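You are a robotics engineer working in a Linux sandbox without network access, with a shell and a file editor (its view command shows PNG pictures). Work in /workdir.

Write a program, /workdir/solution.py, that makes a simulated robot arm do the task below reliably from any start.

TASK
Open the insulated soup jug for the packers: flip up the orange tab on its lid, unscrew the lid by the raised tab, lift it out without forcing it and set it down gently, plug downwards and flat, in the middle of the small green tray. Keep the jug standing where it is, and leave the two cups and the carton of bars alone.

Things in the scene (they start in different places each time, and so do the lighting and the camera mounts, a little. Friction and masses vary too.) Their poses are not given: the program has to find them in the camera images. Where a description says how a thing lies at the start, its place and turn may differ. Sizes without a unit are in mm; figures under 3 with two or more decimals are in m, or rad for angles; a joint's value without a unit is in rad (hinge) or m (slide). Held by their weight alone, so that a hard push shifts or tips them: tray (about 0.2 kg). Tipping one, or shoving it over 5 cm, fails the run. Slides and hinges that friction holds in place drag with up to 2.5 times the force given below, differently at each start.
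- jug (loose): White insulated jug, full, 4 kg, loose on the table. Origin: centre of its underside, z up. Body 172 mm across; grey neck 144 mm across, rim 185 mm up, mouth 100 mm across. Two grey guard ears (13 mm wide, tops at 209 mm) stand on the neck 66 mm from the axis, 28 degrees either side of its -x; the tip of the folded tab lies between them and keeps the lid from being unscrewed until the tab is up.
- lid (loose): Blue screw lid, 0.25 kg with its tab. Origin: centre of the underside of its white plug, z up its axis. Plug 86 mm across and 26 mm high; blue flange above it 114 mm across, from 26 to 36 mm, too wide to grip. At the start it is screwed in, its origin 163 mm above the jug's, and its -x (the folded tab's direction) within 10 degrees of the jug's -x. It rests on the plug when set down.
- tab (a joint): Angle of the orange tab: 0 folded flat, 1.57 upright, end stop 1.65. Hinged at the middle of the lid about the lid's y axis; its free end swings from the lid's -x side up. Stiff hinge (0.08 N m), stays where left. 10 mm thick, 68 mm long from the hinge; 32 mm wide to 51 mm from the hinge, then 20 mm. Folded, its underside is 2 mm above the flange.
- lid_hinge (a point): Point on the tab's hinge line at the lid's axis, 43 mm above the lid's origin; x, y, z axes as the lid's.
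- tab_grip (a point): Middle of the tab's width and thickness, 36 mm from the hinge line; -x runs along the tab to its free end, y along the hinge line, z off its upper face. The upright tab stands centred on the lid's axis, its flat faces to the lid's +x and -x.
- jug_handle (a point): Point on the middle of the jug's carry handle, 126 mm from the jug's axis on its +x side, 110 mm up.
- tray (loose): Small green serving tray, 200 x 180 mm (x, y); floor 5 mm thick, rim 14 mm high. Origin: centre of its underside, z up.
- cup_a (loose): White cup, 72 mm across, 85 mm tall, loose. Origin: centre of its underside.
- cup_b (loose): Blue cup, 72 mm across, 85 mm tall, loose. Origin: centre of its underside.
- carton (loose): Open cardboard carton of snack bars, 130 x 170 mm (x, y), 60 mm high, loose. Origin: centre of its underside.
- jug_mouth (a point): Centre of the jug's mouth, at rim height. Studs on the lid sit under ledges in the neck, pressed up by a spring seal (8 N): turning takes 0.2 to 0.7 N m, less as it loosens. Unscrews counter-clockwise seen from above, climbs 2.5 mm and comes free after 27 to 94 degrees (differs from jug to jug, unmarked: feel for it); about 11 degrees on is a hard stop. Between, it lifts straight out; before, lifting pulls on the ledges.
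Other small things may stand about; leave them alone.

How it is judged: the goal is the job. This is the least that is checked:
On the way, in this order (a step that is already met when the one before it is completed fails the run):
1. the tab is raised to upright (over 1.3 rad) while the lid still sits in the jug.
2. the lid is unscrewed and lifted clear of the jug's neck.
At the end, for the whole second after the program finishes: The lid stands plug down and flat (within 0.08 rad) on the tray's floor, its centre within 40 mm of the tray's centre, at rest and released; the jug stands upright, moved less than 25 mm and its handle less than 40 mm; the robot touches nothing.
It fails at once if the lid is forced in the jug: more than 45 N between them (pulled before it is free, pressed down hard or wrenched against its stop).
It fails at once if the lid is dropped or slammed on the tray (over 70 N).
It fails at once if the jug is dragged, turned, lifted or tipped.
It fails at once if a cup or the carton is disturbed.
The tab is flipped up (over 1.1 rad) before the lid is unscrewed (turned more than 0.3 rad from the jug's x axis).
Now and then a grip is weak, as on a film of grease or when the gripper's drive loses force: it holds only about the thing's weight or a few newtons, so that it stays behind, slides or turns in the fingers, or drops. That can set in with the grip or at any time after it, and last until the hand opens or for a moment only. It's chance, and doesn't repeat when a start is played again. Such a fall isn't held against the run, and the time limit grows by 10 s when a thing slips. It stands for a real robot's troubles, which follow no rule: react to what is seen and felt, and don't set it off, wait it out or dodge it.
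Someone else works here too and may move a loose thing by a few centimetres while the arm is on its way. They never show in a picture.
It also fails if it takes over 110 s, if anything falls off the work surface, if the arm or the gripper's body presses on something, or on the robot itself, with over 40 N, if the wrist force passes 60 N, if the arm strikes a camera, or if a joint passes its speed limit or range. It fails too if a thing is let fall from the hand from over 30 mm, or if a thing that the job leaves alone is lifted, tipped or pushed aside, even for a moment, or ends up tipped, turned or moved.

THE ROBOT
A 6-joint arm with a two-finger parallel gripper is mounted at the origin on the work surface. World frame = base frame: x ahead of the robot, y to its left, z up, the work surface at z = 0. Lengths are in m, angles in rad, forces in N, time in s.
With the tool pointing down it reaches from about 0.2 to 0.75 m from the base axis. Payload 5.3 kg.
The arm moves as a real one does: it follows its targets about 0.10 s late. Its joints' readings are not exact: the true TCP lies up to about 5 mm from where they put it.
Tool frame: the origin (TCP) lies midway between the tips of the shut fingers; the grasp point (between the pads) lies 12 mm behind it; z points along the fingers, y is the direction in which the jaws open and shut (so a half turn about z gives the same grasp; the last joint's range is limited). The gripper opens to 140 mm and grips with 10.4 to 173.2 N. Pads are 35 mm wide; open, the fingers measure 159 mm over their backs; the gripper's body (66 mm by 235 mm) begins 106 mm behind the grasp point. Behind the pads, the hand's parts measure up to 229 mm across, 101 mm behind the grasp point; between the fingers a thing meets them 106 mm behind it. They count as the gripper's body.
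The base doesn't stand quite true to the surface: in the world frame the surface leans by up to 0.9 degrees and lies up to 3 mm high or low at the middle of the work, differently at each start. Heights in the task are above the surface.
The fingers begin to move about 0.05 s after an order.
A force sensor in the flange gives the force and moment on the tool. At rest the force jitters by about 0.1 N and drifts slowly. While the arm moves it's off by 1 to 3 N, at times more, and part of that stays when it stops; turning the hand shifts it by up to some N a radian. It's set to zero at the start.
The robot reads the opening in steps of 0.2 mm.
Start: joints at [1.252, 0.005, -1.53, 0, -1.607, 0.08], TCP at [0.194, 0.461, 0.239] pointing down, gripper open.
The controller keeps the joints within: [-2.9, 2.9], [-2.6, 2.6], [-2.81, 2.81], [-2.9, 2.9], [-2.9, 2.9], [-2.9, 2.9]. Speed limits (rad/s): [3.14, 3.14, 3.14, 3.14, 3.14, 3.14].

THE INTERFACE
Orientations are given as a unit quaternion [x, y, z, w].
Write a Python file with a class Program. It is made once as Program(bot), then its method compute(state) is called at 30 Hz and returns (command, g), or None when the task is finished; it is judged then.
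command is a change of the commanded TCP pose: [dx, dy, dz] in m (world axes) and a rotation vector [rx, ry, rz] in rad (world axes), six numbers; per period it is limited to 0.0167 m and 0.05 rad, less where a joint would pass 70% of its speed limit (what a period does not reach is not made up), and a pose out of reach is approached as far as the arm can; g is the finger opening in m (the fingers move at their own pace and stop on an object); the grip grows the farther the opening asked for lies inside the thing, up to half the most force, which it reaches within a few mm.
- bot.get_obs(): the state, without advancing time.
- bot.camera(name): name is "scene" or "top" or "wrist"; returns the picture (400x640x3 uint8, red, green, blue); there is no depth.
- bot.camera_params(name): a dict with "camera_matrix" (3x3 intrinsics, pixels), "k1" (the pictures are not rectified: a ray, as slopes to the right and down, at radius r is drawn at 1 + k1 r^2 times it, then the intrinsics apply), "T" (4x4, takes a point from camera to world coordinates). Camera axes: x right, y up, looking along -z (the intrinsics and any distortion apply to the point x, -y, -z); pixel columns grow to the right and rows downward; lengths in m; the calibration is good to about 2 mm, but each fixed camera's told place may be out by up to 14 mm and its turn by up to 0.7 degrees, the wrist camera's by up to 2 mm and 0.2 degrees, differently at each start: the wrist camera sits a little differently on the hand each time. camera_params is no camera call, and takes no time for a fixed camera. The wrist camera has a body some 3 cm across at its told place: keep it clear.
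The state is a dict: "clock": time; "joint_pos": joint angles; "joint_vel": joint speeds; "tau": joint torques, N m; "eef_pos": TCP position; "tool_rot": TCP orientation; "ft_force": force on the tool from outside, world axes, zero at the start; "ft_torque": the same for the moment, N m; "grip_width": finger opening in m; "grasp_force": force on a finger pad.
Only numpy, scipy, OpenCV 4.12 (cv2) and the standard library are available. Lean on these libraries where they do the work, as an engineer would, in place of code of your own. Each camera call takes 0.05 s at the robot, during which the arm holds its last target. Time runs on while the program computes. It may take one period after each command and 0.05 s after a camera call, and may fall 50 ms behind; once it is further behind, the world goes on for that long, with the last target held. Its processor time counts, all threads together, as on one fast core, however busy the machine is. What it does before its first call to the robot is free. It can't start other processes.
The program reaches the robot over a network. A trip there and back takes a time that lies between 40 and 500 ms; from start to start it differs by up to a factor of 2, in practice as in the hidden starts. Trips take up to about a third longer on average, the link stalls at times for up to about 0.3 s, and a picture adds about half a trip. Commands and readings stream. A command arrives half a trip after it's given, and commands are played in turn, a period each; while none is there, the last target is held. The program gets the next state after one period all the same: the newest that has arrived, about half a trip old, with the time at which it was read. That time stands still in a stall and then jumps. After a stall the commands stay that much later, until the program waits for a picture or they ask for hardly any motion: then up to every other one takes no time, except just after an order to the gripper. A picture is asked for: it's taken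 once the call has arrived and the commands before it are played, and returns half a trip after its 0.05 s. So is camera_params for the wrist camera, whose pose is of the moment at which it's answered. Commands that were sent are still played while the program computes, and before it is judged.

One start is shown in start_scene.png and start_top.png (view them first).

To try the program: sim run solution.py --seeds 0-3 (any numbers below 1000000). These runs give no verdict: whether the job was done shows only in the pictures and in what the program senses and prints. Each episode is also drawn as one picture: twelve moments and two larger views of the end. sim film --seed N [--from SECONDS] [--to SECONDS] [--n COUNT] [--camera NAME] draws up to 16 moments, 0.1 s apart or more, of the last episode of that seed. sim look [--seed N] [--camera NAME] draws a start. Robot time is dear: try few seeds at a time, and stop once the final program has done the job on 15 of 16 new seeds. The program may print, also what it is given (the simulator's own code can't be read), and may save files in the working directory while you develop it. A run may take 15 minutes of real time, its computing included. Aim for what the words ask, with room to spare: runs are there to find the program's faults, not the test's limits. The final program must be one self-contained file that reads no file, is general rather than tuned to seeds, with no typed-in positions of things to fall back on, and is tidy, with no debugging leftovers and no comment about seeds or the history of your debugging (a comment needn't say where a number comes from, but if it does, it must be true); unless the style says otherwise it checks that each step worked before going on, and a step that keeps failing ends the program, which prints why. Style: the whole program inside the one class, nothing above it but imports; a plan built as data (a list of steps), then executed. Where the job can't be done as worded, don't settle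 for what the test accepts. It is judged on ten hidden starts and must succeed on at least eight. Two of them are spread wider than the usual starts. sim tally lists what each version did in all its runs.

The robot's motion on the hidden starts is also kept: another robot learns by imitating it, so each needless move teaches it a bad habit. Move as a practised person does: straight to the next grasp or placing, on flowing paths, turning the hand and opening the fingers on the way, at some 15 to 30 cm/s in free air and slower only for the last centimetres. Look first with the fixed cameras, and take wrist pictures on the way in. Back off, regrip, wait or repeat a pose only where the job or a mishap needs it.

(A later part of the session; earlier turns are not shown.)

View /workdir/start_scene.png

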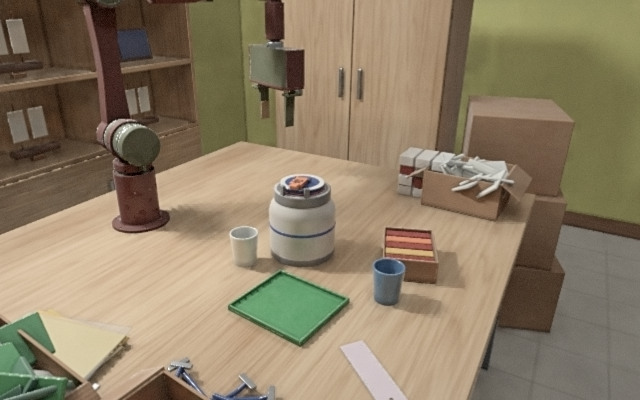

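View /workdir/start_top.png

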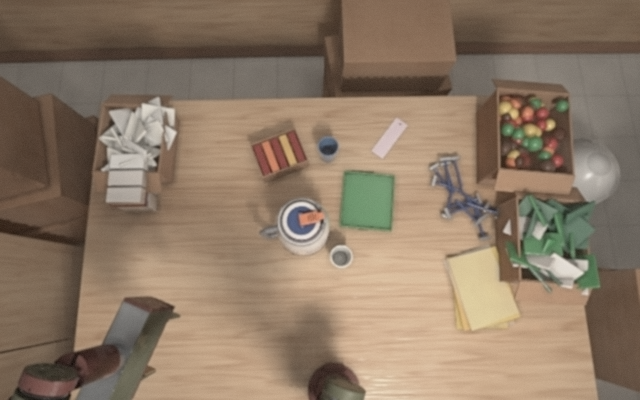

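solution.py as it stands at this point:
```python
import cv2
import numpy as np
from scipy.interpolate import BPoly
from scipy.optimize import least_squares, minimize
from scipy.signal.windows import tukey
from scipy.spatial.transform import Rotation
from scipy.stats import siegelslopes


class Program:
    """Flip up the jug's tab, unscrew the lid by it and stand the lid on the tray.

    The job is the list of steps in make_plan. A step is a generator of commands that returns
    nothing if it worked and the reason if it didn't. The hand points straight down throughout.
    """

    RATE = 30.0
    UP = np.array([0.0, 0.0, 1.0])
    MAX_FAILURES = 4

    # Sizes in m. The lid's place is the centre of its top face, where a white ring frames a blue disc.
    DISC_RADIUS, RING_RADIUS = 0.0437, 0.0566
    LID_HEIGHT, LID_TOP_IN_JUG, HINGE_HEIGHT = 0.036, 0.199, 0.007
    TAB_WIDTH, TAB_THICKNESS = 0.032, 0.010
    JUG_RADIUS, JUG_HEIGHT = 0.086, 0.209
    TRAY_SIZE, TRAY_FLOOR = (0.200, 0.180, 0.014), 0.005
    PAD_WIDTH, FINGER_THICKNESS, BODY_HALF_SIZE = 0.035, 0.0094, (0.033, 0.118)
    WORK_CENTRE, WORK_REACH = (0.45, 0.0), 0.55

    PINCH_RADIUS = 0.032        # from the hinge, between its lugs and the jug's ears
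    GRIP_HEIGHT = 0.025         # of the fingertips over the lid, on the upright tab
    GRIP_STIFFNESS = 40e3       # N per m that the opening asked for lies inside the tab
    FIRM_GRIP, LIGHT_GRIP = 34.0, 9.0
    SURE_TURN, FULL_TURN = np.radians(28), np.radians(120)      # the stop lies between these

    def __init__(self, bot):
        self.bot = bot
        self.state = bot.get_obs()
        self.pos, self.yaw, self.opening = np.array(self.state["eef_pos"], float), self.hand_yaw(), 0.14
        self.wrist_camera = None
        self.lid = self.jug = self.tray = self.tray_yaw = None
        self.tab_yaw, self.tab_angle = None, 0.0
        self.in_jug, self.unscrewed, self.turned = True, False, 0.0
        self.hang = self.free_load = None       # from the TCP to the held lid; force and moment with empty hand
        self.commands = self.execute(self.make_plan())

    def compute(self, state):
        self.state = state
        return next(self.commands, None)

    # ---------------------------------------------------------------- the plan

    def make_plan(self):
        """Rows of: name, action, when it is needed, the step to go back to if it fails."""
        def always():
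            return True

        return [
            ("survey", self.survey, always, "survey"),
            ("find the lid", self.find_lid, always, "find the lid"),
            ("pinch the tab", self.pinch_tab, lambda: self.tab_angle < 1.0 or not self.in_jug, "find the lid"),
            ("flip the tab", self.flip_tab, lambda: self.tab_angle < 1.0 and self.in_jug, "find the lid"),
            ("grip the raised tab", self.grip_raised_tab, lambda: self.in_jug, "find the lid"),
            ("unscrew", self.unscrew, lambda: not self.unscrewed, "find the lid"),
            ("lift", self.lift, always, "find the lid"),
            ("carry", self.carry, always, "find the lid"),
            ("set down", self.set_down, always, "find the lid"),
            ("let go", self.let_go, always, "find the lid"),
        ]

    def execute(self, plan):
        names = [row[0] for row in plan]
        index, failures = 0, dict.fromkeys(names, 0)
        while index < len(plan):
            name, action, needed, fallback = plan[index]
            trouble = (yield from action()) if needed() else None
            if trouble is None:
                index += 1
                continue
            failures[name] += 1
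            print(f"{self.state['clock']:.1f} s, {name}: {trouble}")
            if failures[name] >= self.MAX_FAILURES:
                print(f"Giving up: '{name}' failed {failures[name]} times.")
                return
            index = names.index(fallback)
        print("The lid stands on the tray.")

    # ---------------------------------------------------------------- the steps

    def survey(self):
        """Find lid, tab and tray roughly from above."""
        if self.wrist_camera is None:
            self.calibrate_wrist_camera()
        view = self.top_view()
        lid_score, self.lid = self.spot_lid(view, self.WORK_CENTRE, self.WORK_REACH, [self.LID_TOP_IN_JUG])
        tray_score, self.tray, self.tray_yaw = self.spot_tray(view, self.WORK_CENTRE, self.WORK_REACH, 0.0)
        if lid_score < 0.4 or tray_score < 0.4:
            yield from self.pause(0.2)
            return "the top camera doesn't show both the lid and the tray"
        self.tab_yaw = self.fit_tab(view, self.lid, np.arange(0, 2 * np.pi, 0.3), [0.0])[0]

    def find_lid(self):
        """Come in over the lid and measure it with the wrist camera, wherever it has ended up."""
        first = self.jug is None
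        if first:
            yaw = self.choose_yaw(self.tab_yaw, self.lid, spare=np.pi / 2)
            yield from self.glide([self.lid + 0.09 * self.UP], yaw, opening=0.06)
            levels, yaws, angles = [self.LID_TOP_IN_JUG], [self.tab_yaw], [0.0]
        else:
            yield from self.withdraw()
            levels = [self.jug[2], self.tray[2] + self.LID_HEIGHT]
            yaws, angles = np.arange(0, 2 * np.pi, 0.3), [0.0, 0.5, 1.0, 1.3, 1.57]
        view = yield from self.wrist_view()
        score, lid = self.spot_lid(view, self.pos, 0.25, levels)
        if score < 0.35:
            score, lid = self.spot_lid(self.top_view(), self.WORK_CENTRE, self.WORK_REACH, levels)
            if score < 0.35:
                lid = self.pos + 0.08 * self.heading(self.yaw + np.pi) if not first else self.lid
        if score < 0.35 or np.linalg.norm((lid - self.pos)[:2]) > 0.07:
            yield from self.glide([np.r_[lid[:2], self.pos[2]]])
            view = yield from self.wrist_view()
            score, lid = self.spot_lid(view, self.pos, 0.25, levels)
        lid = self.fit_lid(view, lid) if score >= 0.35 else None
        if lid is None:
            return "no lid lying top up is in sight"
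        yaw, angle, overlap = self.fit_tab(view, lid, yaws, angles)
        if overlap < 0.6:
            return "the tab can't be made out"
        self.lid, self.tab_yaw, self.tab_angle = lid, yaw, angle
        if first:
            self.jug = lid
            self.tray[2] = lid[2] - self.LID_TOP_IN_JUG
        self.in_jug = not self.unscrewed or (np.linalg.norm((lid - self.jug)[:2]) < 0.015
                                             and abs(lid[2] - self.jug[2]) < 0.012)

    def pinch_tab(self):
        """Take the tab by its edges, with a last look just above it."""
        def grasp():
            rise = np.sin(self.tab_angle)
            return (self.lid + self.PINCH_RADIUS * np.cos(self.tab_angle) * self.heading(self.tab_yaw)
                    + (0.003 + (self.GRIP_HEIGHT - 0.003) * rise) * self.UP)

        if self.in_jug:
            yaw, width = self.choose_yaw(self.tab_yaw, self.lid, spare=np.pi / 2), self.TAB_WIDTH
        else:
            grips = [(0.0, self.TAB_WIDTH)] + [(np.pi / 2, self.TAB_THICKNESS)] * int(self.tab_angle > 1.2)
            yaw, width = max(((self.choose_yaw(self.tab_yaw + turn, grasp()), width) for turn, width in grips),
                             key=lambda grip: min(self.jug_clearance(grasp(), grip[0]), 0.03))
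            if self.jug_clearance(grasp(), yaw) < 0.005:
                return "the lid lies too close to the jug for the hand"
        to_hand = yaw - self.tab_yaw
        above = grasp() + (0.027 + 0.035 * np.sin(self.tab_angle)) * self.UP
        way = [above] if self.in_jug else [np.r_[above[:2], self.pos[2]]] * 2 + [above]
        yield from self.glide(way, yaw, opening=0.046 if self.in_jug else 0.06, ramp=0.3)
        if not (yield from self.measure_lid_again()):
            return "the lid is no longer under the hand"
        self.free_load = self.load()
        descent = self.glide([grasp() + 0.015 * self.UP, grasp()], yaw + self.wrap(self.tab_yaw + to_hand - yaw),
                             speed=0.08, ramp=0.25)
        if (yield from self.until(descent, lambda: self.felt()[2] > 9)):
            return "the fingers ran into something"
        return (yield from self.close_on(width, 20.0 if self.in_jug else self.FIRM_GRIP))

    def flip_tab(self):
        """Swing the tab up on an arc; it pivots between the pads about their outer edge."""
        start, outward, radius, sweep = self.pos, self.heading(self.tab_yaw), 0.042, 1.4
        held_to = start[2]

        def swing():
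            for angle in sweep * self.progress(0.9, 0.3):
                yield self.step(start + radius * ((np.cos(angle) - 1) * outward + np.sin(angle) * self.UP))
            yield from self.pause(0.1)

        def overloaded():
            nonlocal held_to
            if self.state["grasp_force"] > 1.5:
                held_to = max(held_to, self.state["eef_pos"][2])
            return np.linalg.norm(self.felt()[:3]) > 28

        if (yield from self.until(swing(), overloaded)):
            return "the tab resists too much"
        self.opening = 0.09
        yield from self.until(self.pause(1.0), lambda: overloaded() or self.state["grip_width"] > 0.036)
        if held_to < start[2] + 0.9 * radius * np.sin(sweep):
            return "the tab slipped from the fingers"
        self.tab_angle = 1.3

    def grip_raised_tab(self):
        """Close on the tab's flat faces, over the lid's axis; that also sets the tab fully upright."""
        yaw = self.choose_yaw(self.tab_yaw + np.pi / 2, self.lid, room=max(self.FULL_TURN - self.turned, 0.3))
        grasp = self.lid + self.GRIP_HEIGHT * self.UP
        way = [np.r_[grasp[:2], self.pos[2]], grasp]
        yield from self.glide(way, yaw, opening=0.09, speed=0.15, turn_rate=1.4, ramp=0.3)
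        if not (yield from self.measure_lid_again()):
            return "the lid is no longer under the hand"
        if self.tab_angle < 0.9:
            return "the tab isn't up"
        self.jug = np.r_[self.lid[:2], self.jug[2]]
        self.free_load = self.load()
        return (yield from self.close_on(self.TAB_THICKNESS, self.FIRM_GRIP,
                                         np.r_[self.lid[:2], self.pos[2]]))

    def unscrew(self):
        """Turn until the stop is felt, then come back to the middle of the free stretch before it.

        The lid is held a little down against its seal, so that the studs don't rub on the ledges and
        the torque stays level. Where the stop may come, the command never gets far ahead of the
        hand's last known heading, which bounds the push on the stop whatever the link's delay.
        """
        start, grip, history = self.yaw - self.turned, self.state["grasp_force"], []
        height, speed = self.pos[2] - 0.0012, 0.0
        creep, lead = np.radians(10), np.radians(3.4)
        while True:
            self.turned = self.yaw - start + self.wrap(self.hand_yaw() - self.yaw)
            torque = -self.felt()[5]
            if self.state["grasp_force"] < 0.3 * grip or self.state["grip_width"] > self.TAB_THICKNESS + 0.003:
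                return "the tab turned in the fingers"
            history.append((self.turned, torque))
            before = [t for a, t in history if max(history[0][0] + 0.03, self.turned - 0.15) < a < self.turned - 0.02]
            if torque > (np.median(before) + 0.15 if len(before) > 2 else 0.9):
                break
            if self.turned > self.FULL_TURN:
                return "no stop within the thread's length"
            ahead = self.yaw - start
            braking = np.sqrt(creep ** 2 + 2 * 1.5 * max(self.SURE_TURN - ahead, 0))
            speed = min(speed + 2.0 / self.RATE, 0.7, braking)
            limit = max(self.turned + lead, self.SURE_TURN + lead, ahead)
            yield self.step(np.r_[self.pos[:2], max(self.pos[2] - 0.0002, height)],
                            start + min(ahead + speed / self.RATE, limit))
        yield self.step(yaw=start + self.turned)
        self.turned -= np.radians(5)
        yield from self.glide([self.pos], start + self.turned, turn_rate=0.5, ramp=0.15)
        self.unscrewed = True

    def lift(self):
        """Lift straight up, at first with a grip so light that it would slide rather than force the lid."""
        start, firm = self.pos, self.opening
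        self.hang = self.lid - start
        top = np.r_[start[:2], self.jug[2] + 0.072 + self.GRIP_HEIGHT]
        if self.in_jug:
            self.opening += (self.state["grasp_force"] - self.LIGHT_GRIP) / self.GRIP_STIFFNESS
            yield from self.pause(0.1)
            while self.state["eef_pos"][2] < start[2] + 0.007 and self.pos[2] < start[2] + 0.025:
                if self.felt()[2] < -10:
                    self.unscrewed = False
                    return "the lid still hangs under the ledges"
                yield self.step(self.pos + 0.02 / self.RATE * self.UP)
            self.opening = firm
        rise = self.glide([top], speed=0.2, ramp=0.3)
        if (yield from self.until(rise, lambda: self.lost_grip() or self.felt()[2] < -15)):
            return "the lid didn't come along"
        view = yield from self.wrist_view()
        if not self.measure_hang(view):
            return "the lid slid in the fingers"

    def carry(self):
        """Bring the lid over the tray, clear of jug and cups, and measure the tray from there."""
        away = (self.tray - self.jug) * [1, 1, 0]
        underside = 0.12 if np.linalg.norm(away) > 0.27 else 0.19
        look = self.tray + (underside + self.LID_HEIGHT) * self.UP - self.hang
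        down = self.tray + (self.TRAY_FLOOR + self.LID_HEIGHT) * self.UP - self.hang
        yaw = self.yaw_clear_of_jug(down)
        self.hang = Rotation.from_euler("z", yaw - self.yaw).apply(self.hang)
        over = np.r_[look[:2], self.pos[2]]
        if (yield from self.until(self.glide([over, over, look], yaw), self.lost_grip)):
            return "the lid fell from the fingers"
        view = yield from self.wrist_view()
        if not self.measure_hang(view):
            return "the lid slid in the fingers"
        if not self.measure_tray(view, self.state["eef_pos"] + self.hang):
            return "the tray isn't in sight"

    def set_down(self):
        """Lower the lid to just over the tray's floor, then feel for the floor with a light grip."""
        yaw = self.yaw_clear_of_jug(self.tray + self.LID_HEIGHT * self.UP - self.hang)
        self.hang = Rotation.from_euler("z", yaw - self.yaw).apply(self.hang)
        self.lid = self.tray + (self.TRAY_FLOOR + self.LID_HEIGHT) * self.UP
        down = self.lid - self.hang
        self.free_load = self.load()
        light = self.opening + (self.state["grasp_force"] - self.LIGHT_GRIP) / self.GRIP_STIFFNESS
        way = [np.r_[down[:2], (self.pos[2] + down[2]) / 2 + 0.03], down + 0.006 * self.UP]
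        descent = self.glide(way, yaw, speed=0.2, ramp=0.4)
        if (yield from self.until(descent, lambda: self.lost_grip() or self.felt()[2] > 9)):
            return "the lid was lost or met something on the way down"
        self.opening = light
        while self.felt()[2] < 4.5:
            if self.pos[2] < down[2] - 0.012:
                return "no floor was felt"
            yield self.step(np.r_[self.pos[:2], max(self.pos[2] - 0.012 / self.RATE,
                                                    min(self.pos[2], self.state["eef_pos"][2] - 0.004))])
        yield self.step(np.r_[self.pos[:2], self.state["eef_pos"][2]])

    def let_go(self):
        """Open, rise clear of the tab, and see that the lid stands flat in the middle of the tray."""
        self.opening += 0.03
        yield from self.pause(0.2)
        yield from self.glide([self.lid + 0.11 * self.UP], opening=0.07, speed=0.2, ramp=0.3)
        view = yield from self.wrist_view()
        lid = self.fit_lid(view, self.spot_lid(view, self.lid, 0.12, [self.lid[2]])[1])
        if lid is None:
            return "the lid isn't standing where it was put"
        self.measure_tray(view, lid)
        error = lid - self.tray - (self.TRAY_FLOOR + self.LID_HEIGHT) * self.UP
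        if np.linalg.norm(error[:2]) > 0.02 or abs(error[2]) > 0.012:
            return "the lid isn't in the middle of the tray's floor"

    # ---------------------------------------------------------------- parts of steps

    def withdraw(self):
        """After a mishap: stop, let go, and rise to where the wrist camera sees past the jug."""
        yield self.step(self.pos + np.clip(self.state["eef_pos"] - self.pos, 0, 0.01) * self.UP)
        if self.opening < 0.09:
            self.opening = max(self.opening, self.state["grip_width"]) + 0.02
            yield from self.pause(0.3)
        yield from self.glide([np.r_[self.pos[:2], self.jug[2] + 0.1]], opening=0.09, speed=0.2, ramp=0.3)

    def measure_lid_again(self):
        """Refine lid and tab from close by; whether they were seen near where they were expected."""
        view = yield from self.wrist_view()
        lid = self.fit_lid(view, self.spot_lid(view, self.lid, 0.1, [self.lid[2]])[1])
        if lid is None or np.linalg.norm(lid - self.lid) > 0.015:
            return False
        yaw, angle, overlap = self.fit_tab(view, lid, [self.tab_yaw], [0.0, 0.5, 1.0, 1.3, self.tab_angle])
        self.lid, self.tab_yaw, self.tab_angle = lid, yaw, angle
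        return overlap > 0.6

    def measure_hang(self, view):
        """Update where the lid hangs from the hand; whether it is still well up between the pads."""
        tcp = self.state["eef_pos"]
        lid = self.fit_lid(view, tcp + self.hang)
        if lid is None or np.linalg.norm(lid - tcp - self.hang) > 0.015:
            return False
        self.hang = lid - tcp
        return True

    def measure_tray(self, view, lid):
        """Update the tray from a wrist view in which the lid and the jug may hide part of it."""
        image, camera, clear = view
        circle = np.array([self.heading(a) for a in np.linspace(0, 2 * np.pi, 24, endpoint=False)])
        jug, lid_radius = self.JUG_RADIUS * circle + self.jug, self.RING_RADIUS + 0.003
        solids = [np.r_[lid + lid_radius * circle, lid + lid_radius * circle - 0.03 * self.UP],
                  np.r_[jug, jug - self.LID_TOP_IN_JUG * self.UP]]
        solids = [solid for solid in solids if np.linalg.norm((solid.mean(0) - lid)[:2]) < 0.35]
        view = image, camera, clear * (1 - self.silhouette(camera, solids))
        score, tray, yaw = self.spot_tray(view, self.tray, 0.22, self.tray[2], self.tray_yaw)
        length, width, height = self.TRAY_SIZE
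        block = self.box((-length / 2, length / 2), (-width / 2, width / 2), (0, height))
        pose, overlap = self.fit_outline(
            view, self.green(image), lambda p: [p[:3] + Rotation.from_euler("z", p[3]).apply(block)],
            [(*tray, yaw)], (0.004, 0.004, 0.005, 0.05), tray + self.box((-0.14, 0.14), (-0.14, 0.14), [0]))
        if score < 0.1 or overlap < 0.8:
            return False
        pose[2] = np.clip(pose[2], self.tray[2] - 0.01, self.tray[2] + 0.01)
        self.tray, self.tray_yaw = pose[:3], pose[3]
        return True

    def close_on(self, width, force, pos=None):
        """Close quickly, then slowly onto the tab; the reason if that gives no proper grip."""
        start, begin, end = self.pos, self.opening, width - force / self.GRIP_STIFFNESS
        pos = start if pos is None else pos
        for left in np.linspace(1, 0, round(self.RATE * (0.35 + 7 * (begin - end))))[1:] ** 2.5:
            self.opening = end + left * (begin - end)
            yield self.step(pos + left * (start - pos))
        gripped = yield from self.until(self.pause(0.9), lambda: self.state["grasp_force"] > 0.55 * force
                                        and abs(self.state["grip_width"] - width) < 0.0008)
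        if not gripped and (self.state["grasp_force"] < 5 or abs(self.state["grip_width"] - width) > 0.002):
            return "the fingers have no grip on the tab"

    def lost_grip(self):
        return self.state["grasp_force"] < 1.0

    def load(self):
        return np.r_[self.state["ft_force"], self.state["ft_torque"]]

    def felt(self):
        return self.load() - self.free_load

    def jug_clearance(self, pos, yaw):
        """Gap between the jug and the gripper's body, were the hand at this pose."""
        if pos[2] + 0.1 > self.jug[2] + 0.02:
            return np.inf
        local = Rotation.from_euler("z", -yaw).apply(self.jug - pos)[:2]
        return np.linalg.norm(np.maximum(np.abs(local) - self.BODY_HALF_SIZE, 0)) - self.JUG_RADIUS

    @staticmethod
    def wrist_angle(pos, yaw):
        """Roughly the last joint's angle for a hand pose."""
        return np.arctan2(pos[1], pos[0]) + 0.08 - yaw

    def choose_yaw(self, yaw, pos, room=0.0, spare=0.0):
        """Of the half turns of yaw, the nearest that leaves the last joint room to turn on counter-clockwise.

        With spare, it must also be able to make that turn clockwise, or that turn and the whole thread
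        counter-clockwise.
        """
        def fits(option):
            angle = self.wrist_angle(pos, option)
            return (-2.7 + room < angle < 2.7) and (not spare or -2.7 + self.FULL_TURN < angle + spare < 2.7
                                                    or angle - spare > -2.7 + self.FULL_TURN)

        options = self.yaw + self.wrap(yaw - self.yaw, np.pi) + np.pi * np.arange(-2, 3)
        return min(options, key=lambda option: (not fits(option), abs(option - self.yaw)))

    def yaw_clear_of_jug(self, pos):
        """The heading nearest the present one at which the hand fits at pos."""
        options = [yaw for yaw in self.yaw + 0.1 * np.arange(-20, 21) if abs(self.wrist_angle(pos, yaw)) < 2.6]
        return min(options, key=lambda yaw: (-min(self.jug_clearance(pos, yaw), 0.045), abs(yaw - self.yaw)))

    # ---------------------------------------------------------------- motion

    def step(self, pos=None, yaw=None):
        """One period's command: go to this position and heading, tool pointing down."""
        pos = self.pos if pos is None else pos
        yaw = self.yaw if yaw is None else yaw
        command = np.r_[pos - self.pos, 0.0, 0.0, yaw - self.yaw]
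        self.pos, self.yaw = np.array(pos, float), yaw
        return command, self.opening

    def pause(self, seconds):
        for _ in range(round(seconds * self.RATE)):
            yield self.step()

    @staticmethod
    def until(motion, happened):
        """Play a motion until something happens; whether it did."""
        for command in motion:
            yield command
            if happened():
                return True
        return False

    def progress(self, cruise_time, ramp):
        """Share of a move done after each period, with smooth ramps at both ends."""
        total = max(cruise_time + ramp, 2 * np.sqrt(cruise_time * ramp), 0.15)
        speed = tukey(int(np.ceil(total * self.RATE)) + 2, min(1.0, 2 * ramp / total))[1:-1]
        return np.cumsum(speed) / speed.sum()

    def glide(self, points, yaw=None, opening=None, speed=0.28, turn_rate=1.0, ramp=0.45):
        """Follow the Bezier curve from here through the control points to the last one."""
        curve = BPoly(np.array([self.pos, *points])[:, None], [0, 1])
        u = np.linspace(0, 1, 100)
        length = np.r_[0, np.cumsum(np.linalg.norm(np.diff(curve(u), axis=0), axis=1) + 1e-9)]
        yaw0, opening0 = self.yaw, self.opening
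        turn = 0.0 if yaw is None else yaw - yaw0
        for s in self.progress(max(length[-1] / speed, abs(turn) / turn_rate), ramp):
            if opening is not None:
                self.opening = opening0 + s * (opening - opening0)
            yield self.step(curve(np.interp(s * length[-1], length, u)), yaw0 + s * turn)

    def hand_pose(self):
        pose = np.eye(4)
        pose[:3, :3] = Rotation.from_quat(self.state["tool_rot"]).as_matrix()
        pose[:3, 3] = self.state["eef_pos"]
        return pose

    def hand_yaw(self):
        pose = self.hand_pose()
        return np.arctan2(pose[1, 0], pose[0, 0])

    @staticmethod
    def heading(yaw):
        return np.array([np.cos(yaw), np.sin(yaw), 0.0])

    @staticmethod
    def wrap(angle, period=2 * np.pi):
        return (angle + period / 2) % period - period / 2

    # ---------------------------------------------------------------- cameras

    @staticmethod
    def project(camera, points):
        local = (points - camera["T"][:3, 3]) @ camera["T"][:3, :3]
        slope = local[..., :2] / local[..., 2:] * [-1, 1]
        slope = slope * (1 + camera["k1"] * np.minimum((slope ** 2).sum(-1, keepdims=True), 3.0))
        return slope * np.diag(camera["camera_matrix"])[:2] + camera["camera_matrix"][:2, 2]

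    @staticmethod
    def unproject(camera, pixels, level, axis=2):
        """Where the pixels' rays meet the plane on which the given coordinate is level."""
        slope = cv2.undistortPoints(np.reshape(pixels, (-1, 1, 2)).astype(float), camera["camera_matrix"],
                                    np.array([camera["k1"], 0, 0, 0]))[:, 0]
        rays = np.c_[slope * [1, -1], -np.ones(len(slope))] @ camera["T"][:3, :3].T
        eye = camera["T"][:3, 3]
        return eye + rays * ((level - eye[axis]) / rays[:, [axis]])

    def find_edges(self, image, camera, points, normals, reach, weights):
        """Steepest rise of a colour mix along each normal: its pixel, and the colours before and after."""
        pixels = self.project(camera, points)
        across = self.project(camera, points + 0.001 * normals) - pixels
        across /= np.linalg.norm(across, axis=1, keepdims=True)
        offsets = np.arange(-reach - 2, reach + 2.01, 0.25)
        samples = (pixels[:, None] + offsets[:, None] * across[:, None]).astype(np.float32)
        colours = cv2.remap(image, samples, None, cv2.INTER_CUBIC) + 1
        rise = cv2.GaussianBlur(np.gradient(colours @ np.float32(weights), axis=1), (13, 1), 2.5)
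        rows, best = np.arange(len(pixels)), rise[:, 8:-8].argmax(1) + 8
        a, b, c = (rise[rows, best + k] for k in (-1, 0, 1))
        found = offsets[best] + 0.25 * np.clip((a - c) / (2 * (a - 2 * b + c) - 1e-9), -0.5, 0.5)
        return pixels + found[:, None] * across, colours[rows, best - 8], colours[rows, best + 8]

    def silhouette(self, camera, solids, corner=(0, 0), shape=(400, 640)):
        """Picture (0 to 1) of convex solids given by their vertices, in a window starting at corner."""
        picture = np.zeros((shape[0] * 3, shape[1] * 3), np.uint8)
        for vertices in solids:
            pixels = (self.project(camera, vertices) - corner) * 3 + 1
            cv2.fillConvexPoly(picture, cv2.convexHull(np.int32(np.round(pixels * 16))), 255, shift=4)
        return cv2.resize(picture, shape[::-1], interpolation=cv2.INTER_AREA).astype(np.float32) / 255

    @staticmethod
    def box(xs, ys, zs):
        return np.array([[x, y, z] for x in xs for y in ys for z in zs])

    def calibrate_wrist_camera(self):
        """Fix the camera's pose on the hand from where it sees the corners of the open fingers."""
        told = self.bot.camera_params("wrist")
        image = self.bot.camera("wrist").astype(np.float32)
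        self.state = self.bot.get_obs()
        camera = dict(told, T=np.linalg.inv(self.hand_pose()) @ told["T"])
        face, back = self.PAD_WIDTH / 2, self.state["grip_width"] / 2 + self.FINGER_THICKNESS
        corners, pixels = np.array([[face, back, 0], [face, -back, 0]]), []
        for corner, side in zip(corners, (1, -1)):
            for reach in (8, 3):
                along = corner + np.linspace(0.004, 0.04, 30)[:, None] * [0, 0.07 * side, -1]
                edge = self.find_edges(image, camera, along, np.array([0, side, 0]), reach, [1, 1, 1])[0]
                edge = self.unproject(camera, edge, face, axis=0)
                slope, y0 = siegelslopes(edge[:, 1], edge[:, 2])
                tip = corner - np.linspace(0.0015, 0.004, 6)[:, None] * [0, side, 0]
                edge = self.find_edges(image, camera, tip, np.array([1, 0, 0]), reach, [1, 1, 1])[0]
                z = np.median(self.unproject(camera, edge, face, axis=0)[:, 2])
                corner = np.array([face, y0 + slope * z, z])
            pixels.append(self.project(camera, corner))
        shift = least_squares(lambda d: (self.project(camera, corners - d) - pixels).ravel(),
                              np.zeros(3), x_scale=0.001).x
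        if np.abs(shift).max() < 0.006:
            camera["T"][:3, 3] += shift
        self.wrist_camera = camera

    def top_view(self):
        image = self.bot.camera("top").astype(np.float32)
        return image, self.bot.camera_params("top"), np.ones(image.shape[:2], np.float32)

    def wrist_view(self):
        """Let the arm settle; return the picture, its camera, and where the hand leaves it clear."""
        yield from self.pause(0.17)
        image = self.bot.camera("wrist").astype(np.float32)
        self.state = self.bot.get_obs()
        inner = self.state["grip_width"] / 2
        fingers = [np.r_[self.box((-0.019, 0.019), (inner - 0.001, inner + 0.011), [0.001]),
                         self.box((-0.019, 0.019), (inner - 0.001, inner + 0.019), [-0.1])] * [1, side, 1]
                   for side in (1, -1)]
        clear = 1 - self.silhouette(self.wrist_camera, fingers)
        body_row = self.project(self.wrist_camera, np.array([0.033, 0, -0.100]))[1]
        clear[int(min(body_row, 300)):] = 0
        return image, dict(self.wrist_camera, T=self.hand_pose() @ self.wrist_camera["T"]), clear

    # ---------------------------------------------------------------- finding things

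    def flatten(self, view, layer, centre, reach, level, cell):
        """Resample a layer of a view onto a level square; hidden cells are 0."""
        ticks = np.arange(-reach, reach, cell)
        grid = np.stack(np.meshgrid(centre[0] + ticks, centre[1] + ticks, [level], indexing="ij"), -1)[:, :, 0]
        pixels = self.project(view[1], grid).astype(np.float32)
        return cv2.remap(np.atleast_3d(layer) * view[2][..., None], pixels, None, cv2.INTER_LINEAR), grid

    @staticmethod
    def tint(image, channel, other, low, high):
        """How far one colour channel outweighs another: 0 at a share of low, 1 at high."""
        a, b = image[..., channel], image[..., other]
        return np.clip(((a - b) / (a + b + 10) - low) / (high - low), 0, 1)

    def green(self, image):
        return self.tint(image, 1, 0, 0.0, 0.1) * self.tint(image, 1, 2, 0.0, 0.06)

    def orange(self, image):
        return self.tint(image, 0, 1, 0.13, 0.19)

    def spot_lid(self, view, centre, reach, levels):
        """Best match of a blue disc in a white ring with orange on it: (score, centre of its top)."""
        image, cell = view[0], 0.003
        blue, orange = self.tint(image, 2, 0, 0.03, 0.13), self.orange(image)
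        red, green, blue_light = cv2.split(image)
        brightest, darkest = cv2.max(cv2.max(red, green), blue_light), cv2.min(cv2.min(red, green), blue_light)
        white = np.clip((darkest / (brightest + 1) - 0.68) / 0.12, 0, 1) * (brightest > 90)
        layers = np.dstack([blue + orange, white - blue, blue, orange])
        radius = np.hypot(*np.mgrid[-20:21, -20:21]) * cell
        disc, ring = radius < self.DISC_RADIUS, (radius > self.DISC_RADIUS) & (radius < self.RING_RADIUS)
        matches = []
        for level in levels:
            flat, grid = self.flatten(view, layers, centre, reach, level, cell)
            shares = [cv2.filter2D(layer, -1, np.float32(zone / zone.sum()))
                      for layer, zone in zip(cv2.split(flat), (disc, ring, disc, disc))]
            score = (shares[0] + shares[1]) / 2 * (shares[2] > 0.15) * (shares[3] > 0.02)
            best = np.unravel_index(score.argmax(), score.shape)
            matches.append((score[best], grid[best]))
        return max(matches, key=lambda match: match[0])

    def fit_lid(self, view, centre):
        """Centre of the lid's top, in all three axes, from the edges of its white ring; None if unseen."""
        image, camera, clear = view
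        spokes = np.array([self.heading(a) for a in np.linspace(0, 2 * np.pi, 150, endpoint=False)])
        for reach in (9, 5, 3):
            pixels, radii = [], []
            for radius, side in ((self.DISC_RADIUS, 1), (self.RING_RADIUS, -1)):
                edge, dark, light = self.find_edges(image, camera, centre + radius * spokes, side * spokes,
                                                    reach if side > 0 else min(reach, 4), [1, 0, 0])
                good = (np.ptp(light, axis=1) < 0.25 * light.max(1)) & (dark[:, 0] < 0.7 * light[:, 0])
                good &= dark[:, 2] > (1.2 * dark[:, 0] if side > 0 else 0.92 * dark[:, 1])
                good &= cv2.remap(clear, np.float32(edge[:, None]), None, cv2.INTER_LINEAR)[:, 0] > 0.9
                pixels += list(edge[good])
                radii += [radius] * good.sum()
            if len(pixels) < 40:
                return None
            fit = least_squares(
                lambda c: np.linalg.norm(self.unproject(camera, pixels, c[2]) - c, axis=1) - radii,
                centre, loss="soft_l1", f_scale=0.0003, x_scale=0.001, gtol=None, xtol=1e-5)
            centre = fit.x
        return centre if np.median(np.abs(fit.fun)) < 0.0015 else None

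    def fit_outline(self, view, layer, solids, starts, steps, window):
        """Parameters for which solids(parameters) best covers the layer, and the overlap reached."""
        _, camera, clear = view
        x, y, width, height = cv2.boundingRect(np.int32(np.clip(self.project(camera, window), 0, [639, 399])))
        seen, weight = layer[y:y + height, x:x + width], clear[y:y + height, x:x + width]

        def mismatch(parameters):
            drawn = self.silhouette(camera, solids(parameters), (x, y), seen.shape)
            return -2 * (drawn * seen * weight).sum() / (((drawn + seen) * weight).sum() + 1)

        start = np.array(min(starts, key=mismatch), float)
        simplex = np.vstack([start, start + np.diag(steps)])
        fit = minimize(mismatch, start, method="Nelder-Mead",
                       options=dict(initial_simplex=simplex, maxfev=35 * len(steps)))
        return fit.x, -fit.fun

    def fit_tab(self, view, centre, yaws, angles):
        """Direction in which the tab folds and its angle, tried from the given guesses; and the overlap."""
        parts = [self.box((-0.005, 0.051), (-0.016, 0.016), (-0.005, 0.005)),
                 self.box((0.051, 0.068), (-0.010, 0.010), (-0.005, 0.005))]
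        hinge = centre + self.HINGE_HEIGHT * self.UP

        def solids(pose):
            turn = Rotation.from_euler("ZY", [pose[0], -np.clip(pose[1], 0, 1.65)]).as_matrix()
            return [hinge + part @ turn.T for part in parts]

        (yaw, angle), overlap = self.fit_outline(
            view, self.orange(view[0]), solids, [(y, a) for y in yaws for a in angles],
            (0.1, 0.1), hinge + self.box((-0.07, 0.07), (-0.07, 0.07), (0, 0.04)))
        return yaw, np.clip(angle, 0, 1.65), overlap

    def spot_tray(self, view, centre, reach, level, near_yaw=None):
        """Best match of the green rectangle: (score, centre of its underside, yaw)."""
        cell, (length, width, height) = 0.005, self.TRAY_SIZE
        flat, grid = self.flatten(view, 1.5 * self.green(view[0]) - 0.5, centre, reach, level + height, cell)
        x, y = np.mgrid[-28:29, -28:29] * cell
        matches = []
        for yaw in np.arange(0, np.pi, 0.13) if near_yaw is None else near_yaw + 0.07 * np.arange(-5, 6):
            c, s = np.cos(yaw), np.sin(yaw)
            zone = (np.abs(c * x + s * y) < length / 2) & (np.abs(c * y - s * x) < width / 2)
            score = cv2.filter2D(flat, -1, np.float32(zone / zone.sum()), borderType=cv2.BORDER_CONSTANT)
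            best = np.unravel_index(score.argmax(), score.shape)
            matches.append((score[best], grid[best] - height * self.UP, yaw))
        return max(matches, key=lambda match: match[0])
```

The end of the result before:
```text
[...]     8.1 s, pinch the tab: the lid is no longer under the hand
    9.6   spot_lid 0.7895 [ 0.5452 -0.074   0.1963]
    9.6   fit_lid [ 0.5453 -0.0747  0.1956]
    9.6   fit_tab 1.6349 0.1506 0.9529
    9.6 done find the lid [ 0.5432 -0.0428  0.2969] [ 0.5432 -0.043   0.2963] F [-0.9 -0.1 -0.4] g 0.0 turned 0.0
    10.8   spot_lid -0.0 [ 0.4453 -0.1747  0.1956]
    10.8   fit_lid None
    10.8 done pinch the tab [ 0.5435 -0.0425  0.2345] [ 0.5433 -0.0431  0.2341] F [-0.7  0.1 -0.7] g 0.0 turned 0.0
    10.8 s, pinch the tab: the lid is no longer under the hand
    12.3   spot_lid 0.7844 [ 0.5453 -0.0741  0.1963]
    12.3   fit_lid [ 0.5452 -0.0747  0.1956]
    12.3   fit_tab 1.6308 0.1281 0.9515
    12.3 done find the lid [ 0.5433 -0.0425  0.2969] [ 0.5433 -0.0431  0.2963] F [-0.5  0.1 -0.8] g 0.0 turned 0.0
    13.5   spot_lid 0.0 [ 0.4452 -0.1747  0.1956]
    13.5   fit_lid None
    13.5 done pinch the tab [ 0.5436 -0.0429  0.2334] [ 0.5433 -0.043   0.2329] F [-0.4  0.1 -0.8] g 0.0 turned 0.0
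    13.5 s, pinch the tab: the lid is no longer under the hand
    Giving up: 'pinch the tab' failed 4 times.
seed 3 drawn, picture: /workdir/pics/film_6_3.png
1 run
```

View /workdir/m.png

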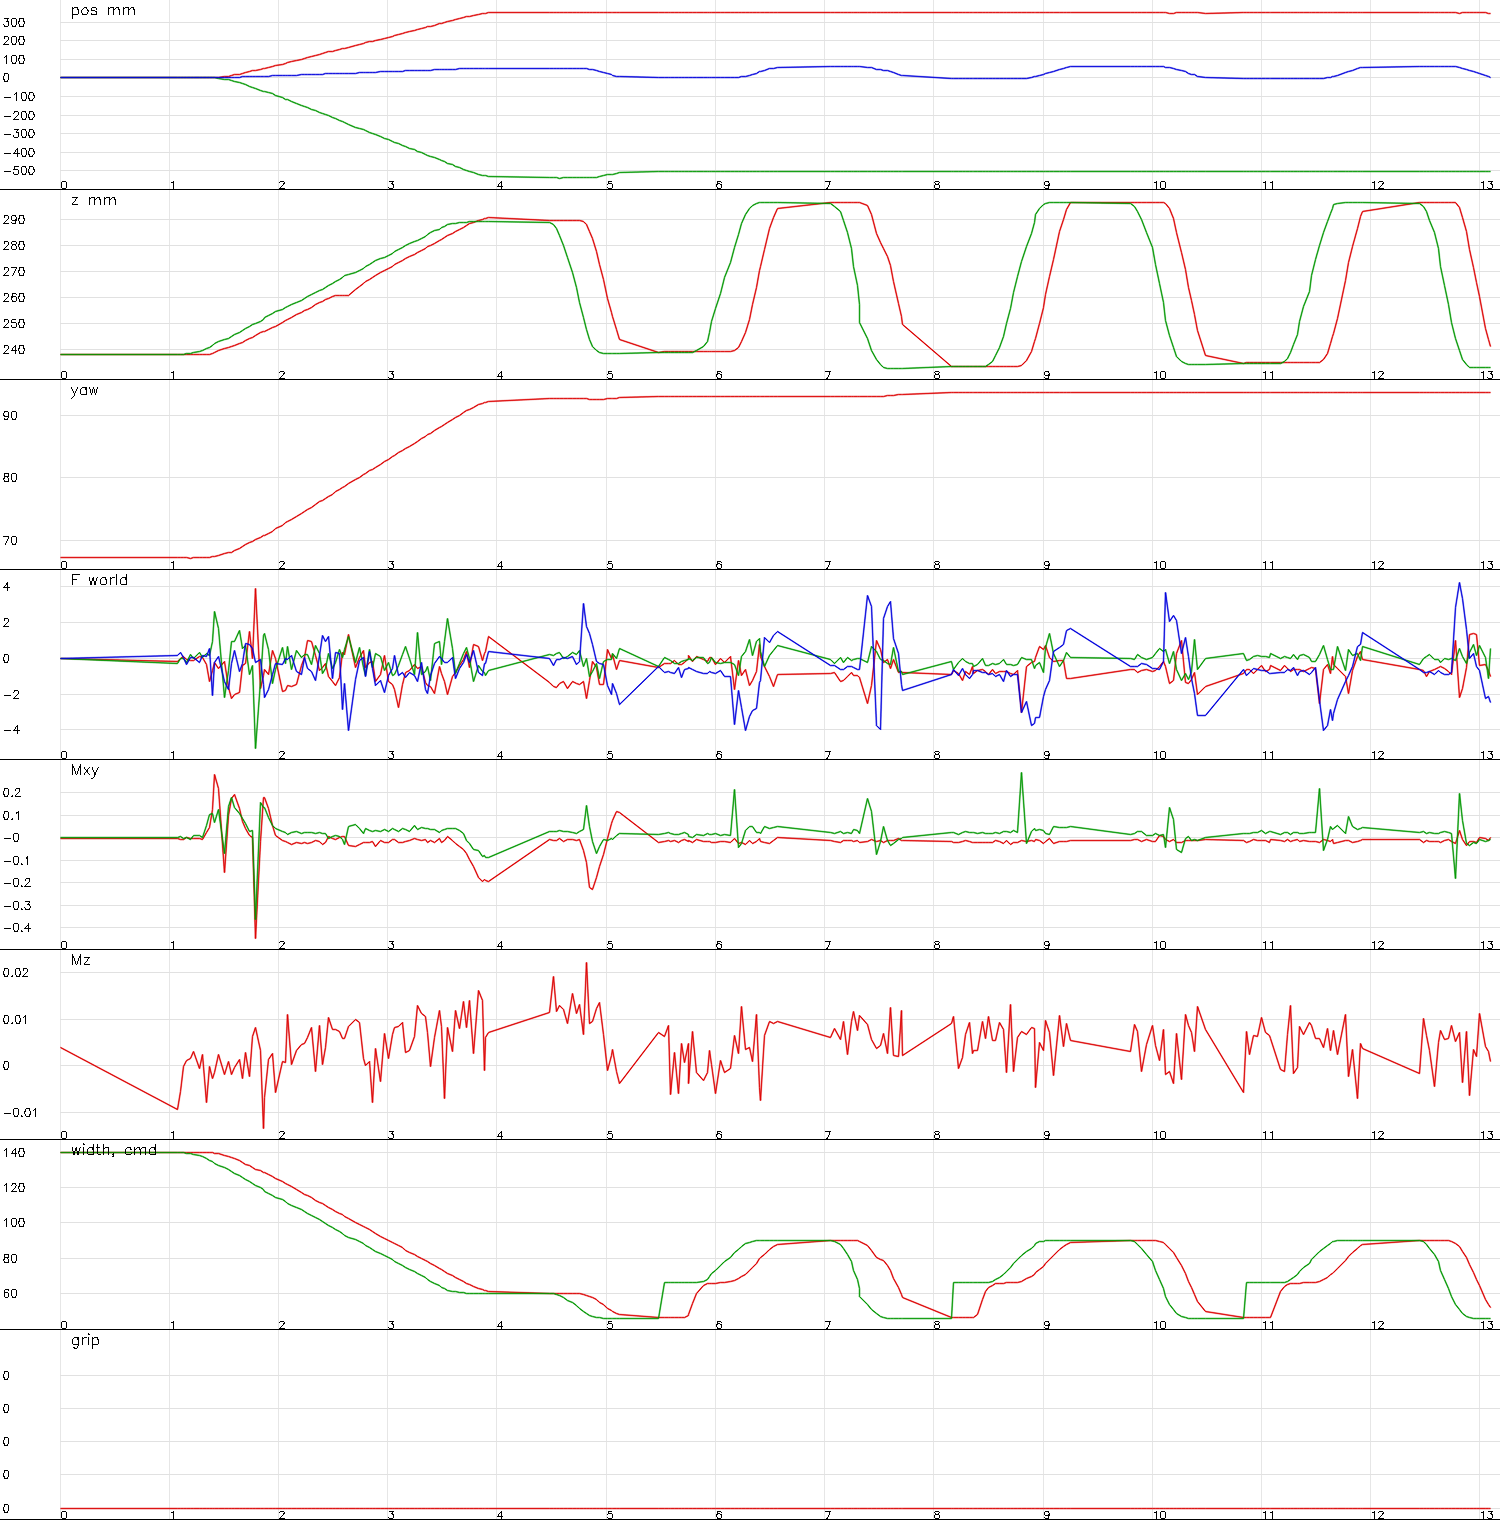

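```bash
cd /workdir; python3 - <<'E'
s=open('solution.py').read()
def rep(a,b):
    global s
    assert s.count(a)==1,a
    s=s.replace(a,b)
rep("""        above = grasp() + (0.027 + 0.035 * np.sin(self.tab_angle)) * self.UP
""","""        above = grasp() + (0.032 + 0.03 * np.sin(self.tab_angle)) * self.UP
        if (above - self.lid) @ self.heading(yaw) > 0:      # the hand would hide the lid from its camera
            above[:2] = self.lid[:2]
""")
rep("""self.glide([grasp() + 0.015 * self.UP, grasp()],""","""self.glide([grasp() + 0.025 * self.UP, grasp()],""")
rep("speed=0.08, ramp=0.25)","speed=0.1, ramp=0.3)")
rep("""        start, outward, radius, sweep = self.pos, self.heading(self.tab_yaw), 0.042, 1.4
        held_to = start[2]
""","""        angles = self.tab_angle + (1.4 - self.tab_angle) * np.r_[0, self.progress(0.9, 0.3)]
        arc = 0.042 * (np.outer(np.cos(angles), self.heading(self.tab_yaw)) + np.outer(np.sin(angles), self.UP))
        arc += self.pos - arc[0]
        held_to = self.pos[2]
""")
rep("""            for angle in sweep * self.progress(0.9, 0.3):
                yield self.step(start + radius * ((np.cos(angle) - 1) * outward + np.sin(angle) * self.UP))
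""","""            for point in arc[1:]:
                yield self.step(point)
""")
rep("held_to < start[2] + 0.9 * radius * np.sin(sweep)","held_to < arc[-1, 2] - 0.004")
rep("""        (yaw, angle), overlap = self.fit_outline(
            view, self.orange(view[0]), solids, [(y, a) for y in yaws for a in angles],
            (0.1, 0.1), hinge + self.box((-0.07, 0.07), (-0.07, 0.07), (0, 0.04)))
        return yaw, np.clip(angle, 0, 1.65), overlap
""","""        pose, overlap = self.fit_outline(
            view, self.orange(view[0]), solids, [(y, a) for y in yaws for a in angles],
            (0.1, 0.1), hinge + self.box((-0.07, 0.07), (-0.07, 0.07), (0, 0.04)))
        return pose[0], np.clip(pose[1], min(angles), max(angles)), overlap
""")
rep("-np.clip(pose[1], 0, 1.65)]","-np.clip(pose[1], min(angles), max(angles))]")
rep("[0.0, 0.5, 1.0, 1.3, 1.57]","self.TAB_ANGLES")
rep("[0.0, 0.5, 1.0, 1.3, self.tab_angle])","angles)")
rep("def measure_lid_again(self):","def measure_lid_again(self, angles):")
rep("""        if not (yield from self.measure_lid_again()):
            return "the lid is no longer under the hand"
        self.free""","""        if not (yield from self.measure_lid_again([self.tab_angle])):
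            return "the lid is no longer under the hand"
        self.free""")
rep("self.measure_lid_again()):","self.measure_lid_again(self.TAB_ANGLES)):")
rep("    FIRM_GRIP,","    TAB_ANGLES = (0.0, 0.4, 0.8, 1.1, 1.35, 1.65)       # first guesses, up to the end stop\n    FIRM_GRIP,")
open('solution.py','w').write(s)
E
python3 mk.py; sim run dev.py --seeds 3;  python3 plot.py $(ls -t logs/*|head -1) 4 100
```

View /workdir/m.png

```text
seed 3: ran (29.16 s, 0.97 s of it while the program computed)
  peaks (forces smoothed over 0.04 s; joint_speed as a share of its limit): {'wrist_N': 21.24, 'joint_speed': 0.43}; upsets: ['tray was moved 25 mm at 23.1 s']
  printed:
    logs/220882671.pkl
    0.4   spot_lid 0.7801 [ 0.548 -0.079  0.199]
    0.4   spot_tray 0.9616 [0.525 0.215 0.   ] 0.0
    0.4   fit_tab 1.6471 0.0 0.6773
    0.4 done survey [0.194  0.4605 0.238 ] [0.194  0.4605 0.238 ] F [-0.2  0.2 -0.1] g 0.0 turned 0.0
    4.5   spot_lid 0.8455 [ 0.544 -0.074  0.199]
    4.5   fit_lid [ 0.5452 -0.0744  0.1962]
    4.5   fit_tab 1.6297 0.0 0.9554
    4.5 done find the lid [ 0.5481 -0.0783  0.2899] [ 0.548 -0.079  0.289] F [-1.3  0.1 -0.2] g 0.0 turned 0.0
    5.6   spot_lid 0.5896 [ 0.5472 -0.0724  0.1962]
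    5.6   fit_lid [ 0.546  -0.0731  0.1978]
    5.6   fit_tab 1.6284 0.0 0.9608
    7.1 done pinch the tab [ 0.5443 -0.0407  0.2013] [ 0.5442 -0.0412  0.2008] F [-3.9  0.1 -0.3] g 11.0 turned 0.0
    8.7 done flip the tab [ 0.5469 -0.0757  0.245 ] [ 0.5462 -0.076   0.2422] F [-0.3  0.7 -1.2] g 0.0 turned 0.0
    10.6   spot_lid 0.7268 [ 0.548  -0.0741  0.1978]
    10.6   fit_lid [ 0.5475 -0.0744  0.1961]
    10.6   fit_tab 1.604 1.2654 0.9093
    11.8 done grip the raised tab [ 0.5463 -0.074   0.2225] [ 0.5475 -0.0744  0.2228] F [-0.7 -6.3 -7.1] g 21.2 turned 0.0
    19.8 done unscrew [ 0.5474 -0.0742  0.2215] [ 0.5475 -0.0744  0.2216] F [-2.3 -0.4  6. ] g 30.9 turned 76.1
    21.8   fit_lid [ 0.5479 -0.0733  0.2689]
    21.8 done lift [ 0.5476 -0.0742  0.2937] [ 0.5475 -0.0744  0.2932] F [-0.3 -0.1 -3.5] g 32.0 turned 76.1
    24.1   fit_lid [0.5248 0.2163 0.1551]
    24.1   spot_tray 0.5205 [ 0.515   0.245  -0.0028] -0.07
    24.1   fit_tray [ 0.5136  0.2455 -0.0031 -0.0784] 0.9915
    24.1 done carry [0.5244 0.2153 0.1797] [0.5247 0.2141 0.178 ] F [-0.1  0.1 -3.1] g 32.0 turned 76.1
    26.2 done set down [0.5136 0.2449 0.0646] [0.5132 0.2445 0.0647] F [-3.6  0.9  8.7] g 10.1 turned 76.1
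    27.6   spot_lid 0.951 [0.5136 0.2455 0.0379]
    27.6   fit_lid [0.5139 0.2455 0.0397]
    27.6   spot_tray 0.4932 [ 0.5136  0.2455 -0.0031] -0.0784
    27.6   fit_tray [ 0.514   0.2456 -0.0007 -0.0803] 0.9924
    27.6 done let go [0.5133 0.2456 0.1471] [0.5136 0.2455 0.1479] F [-0.3 -0.4 -1.8] g 0.0 turned 76.1
    The lid stands on the tray.
seed 3 drawn, picture: /workdir/pics/film_7_3.png
1 run
```

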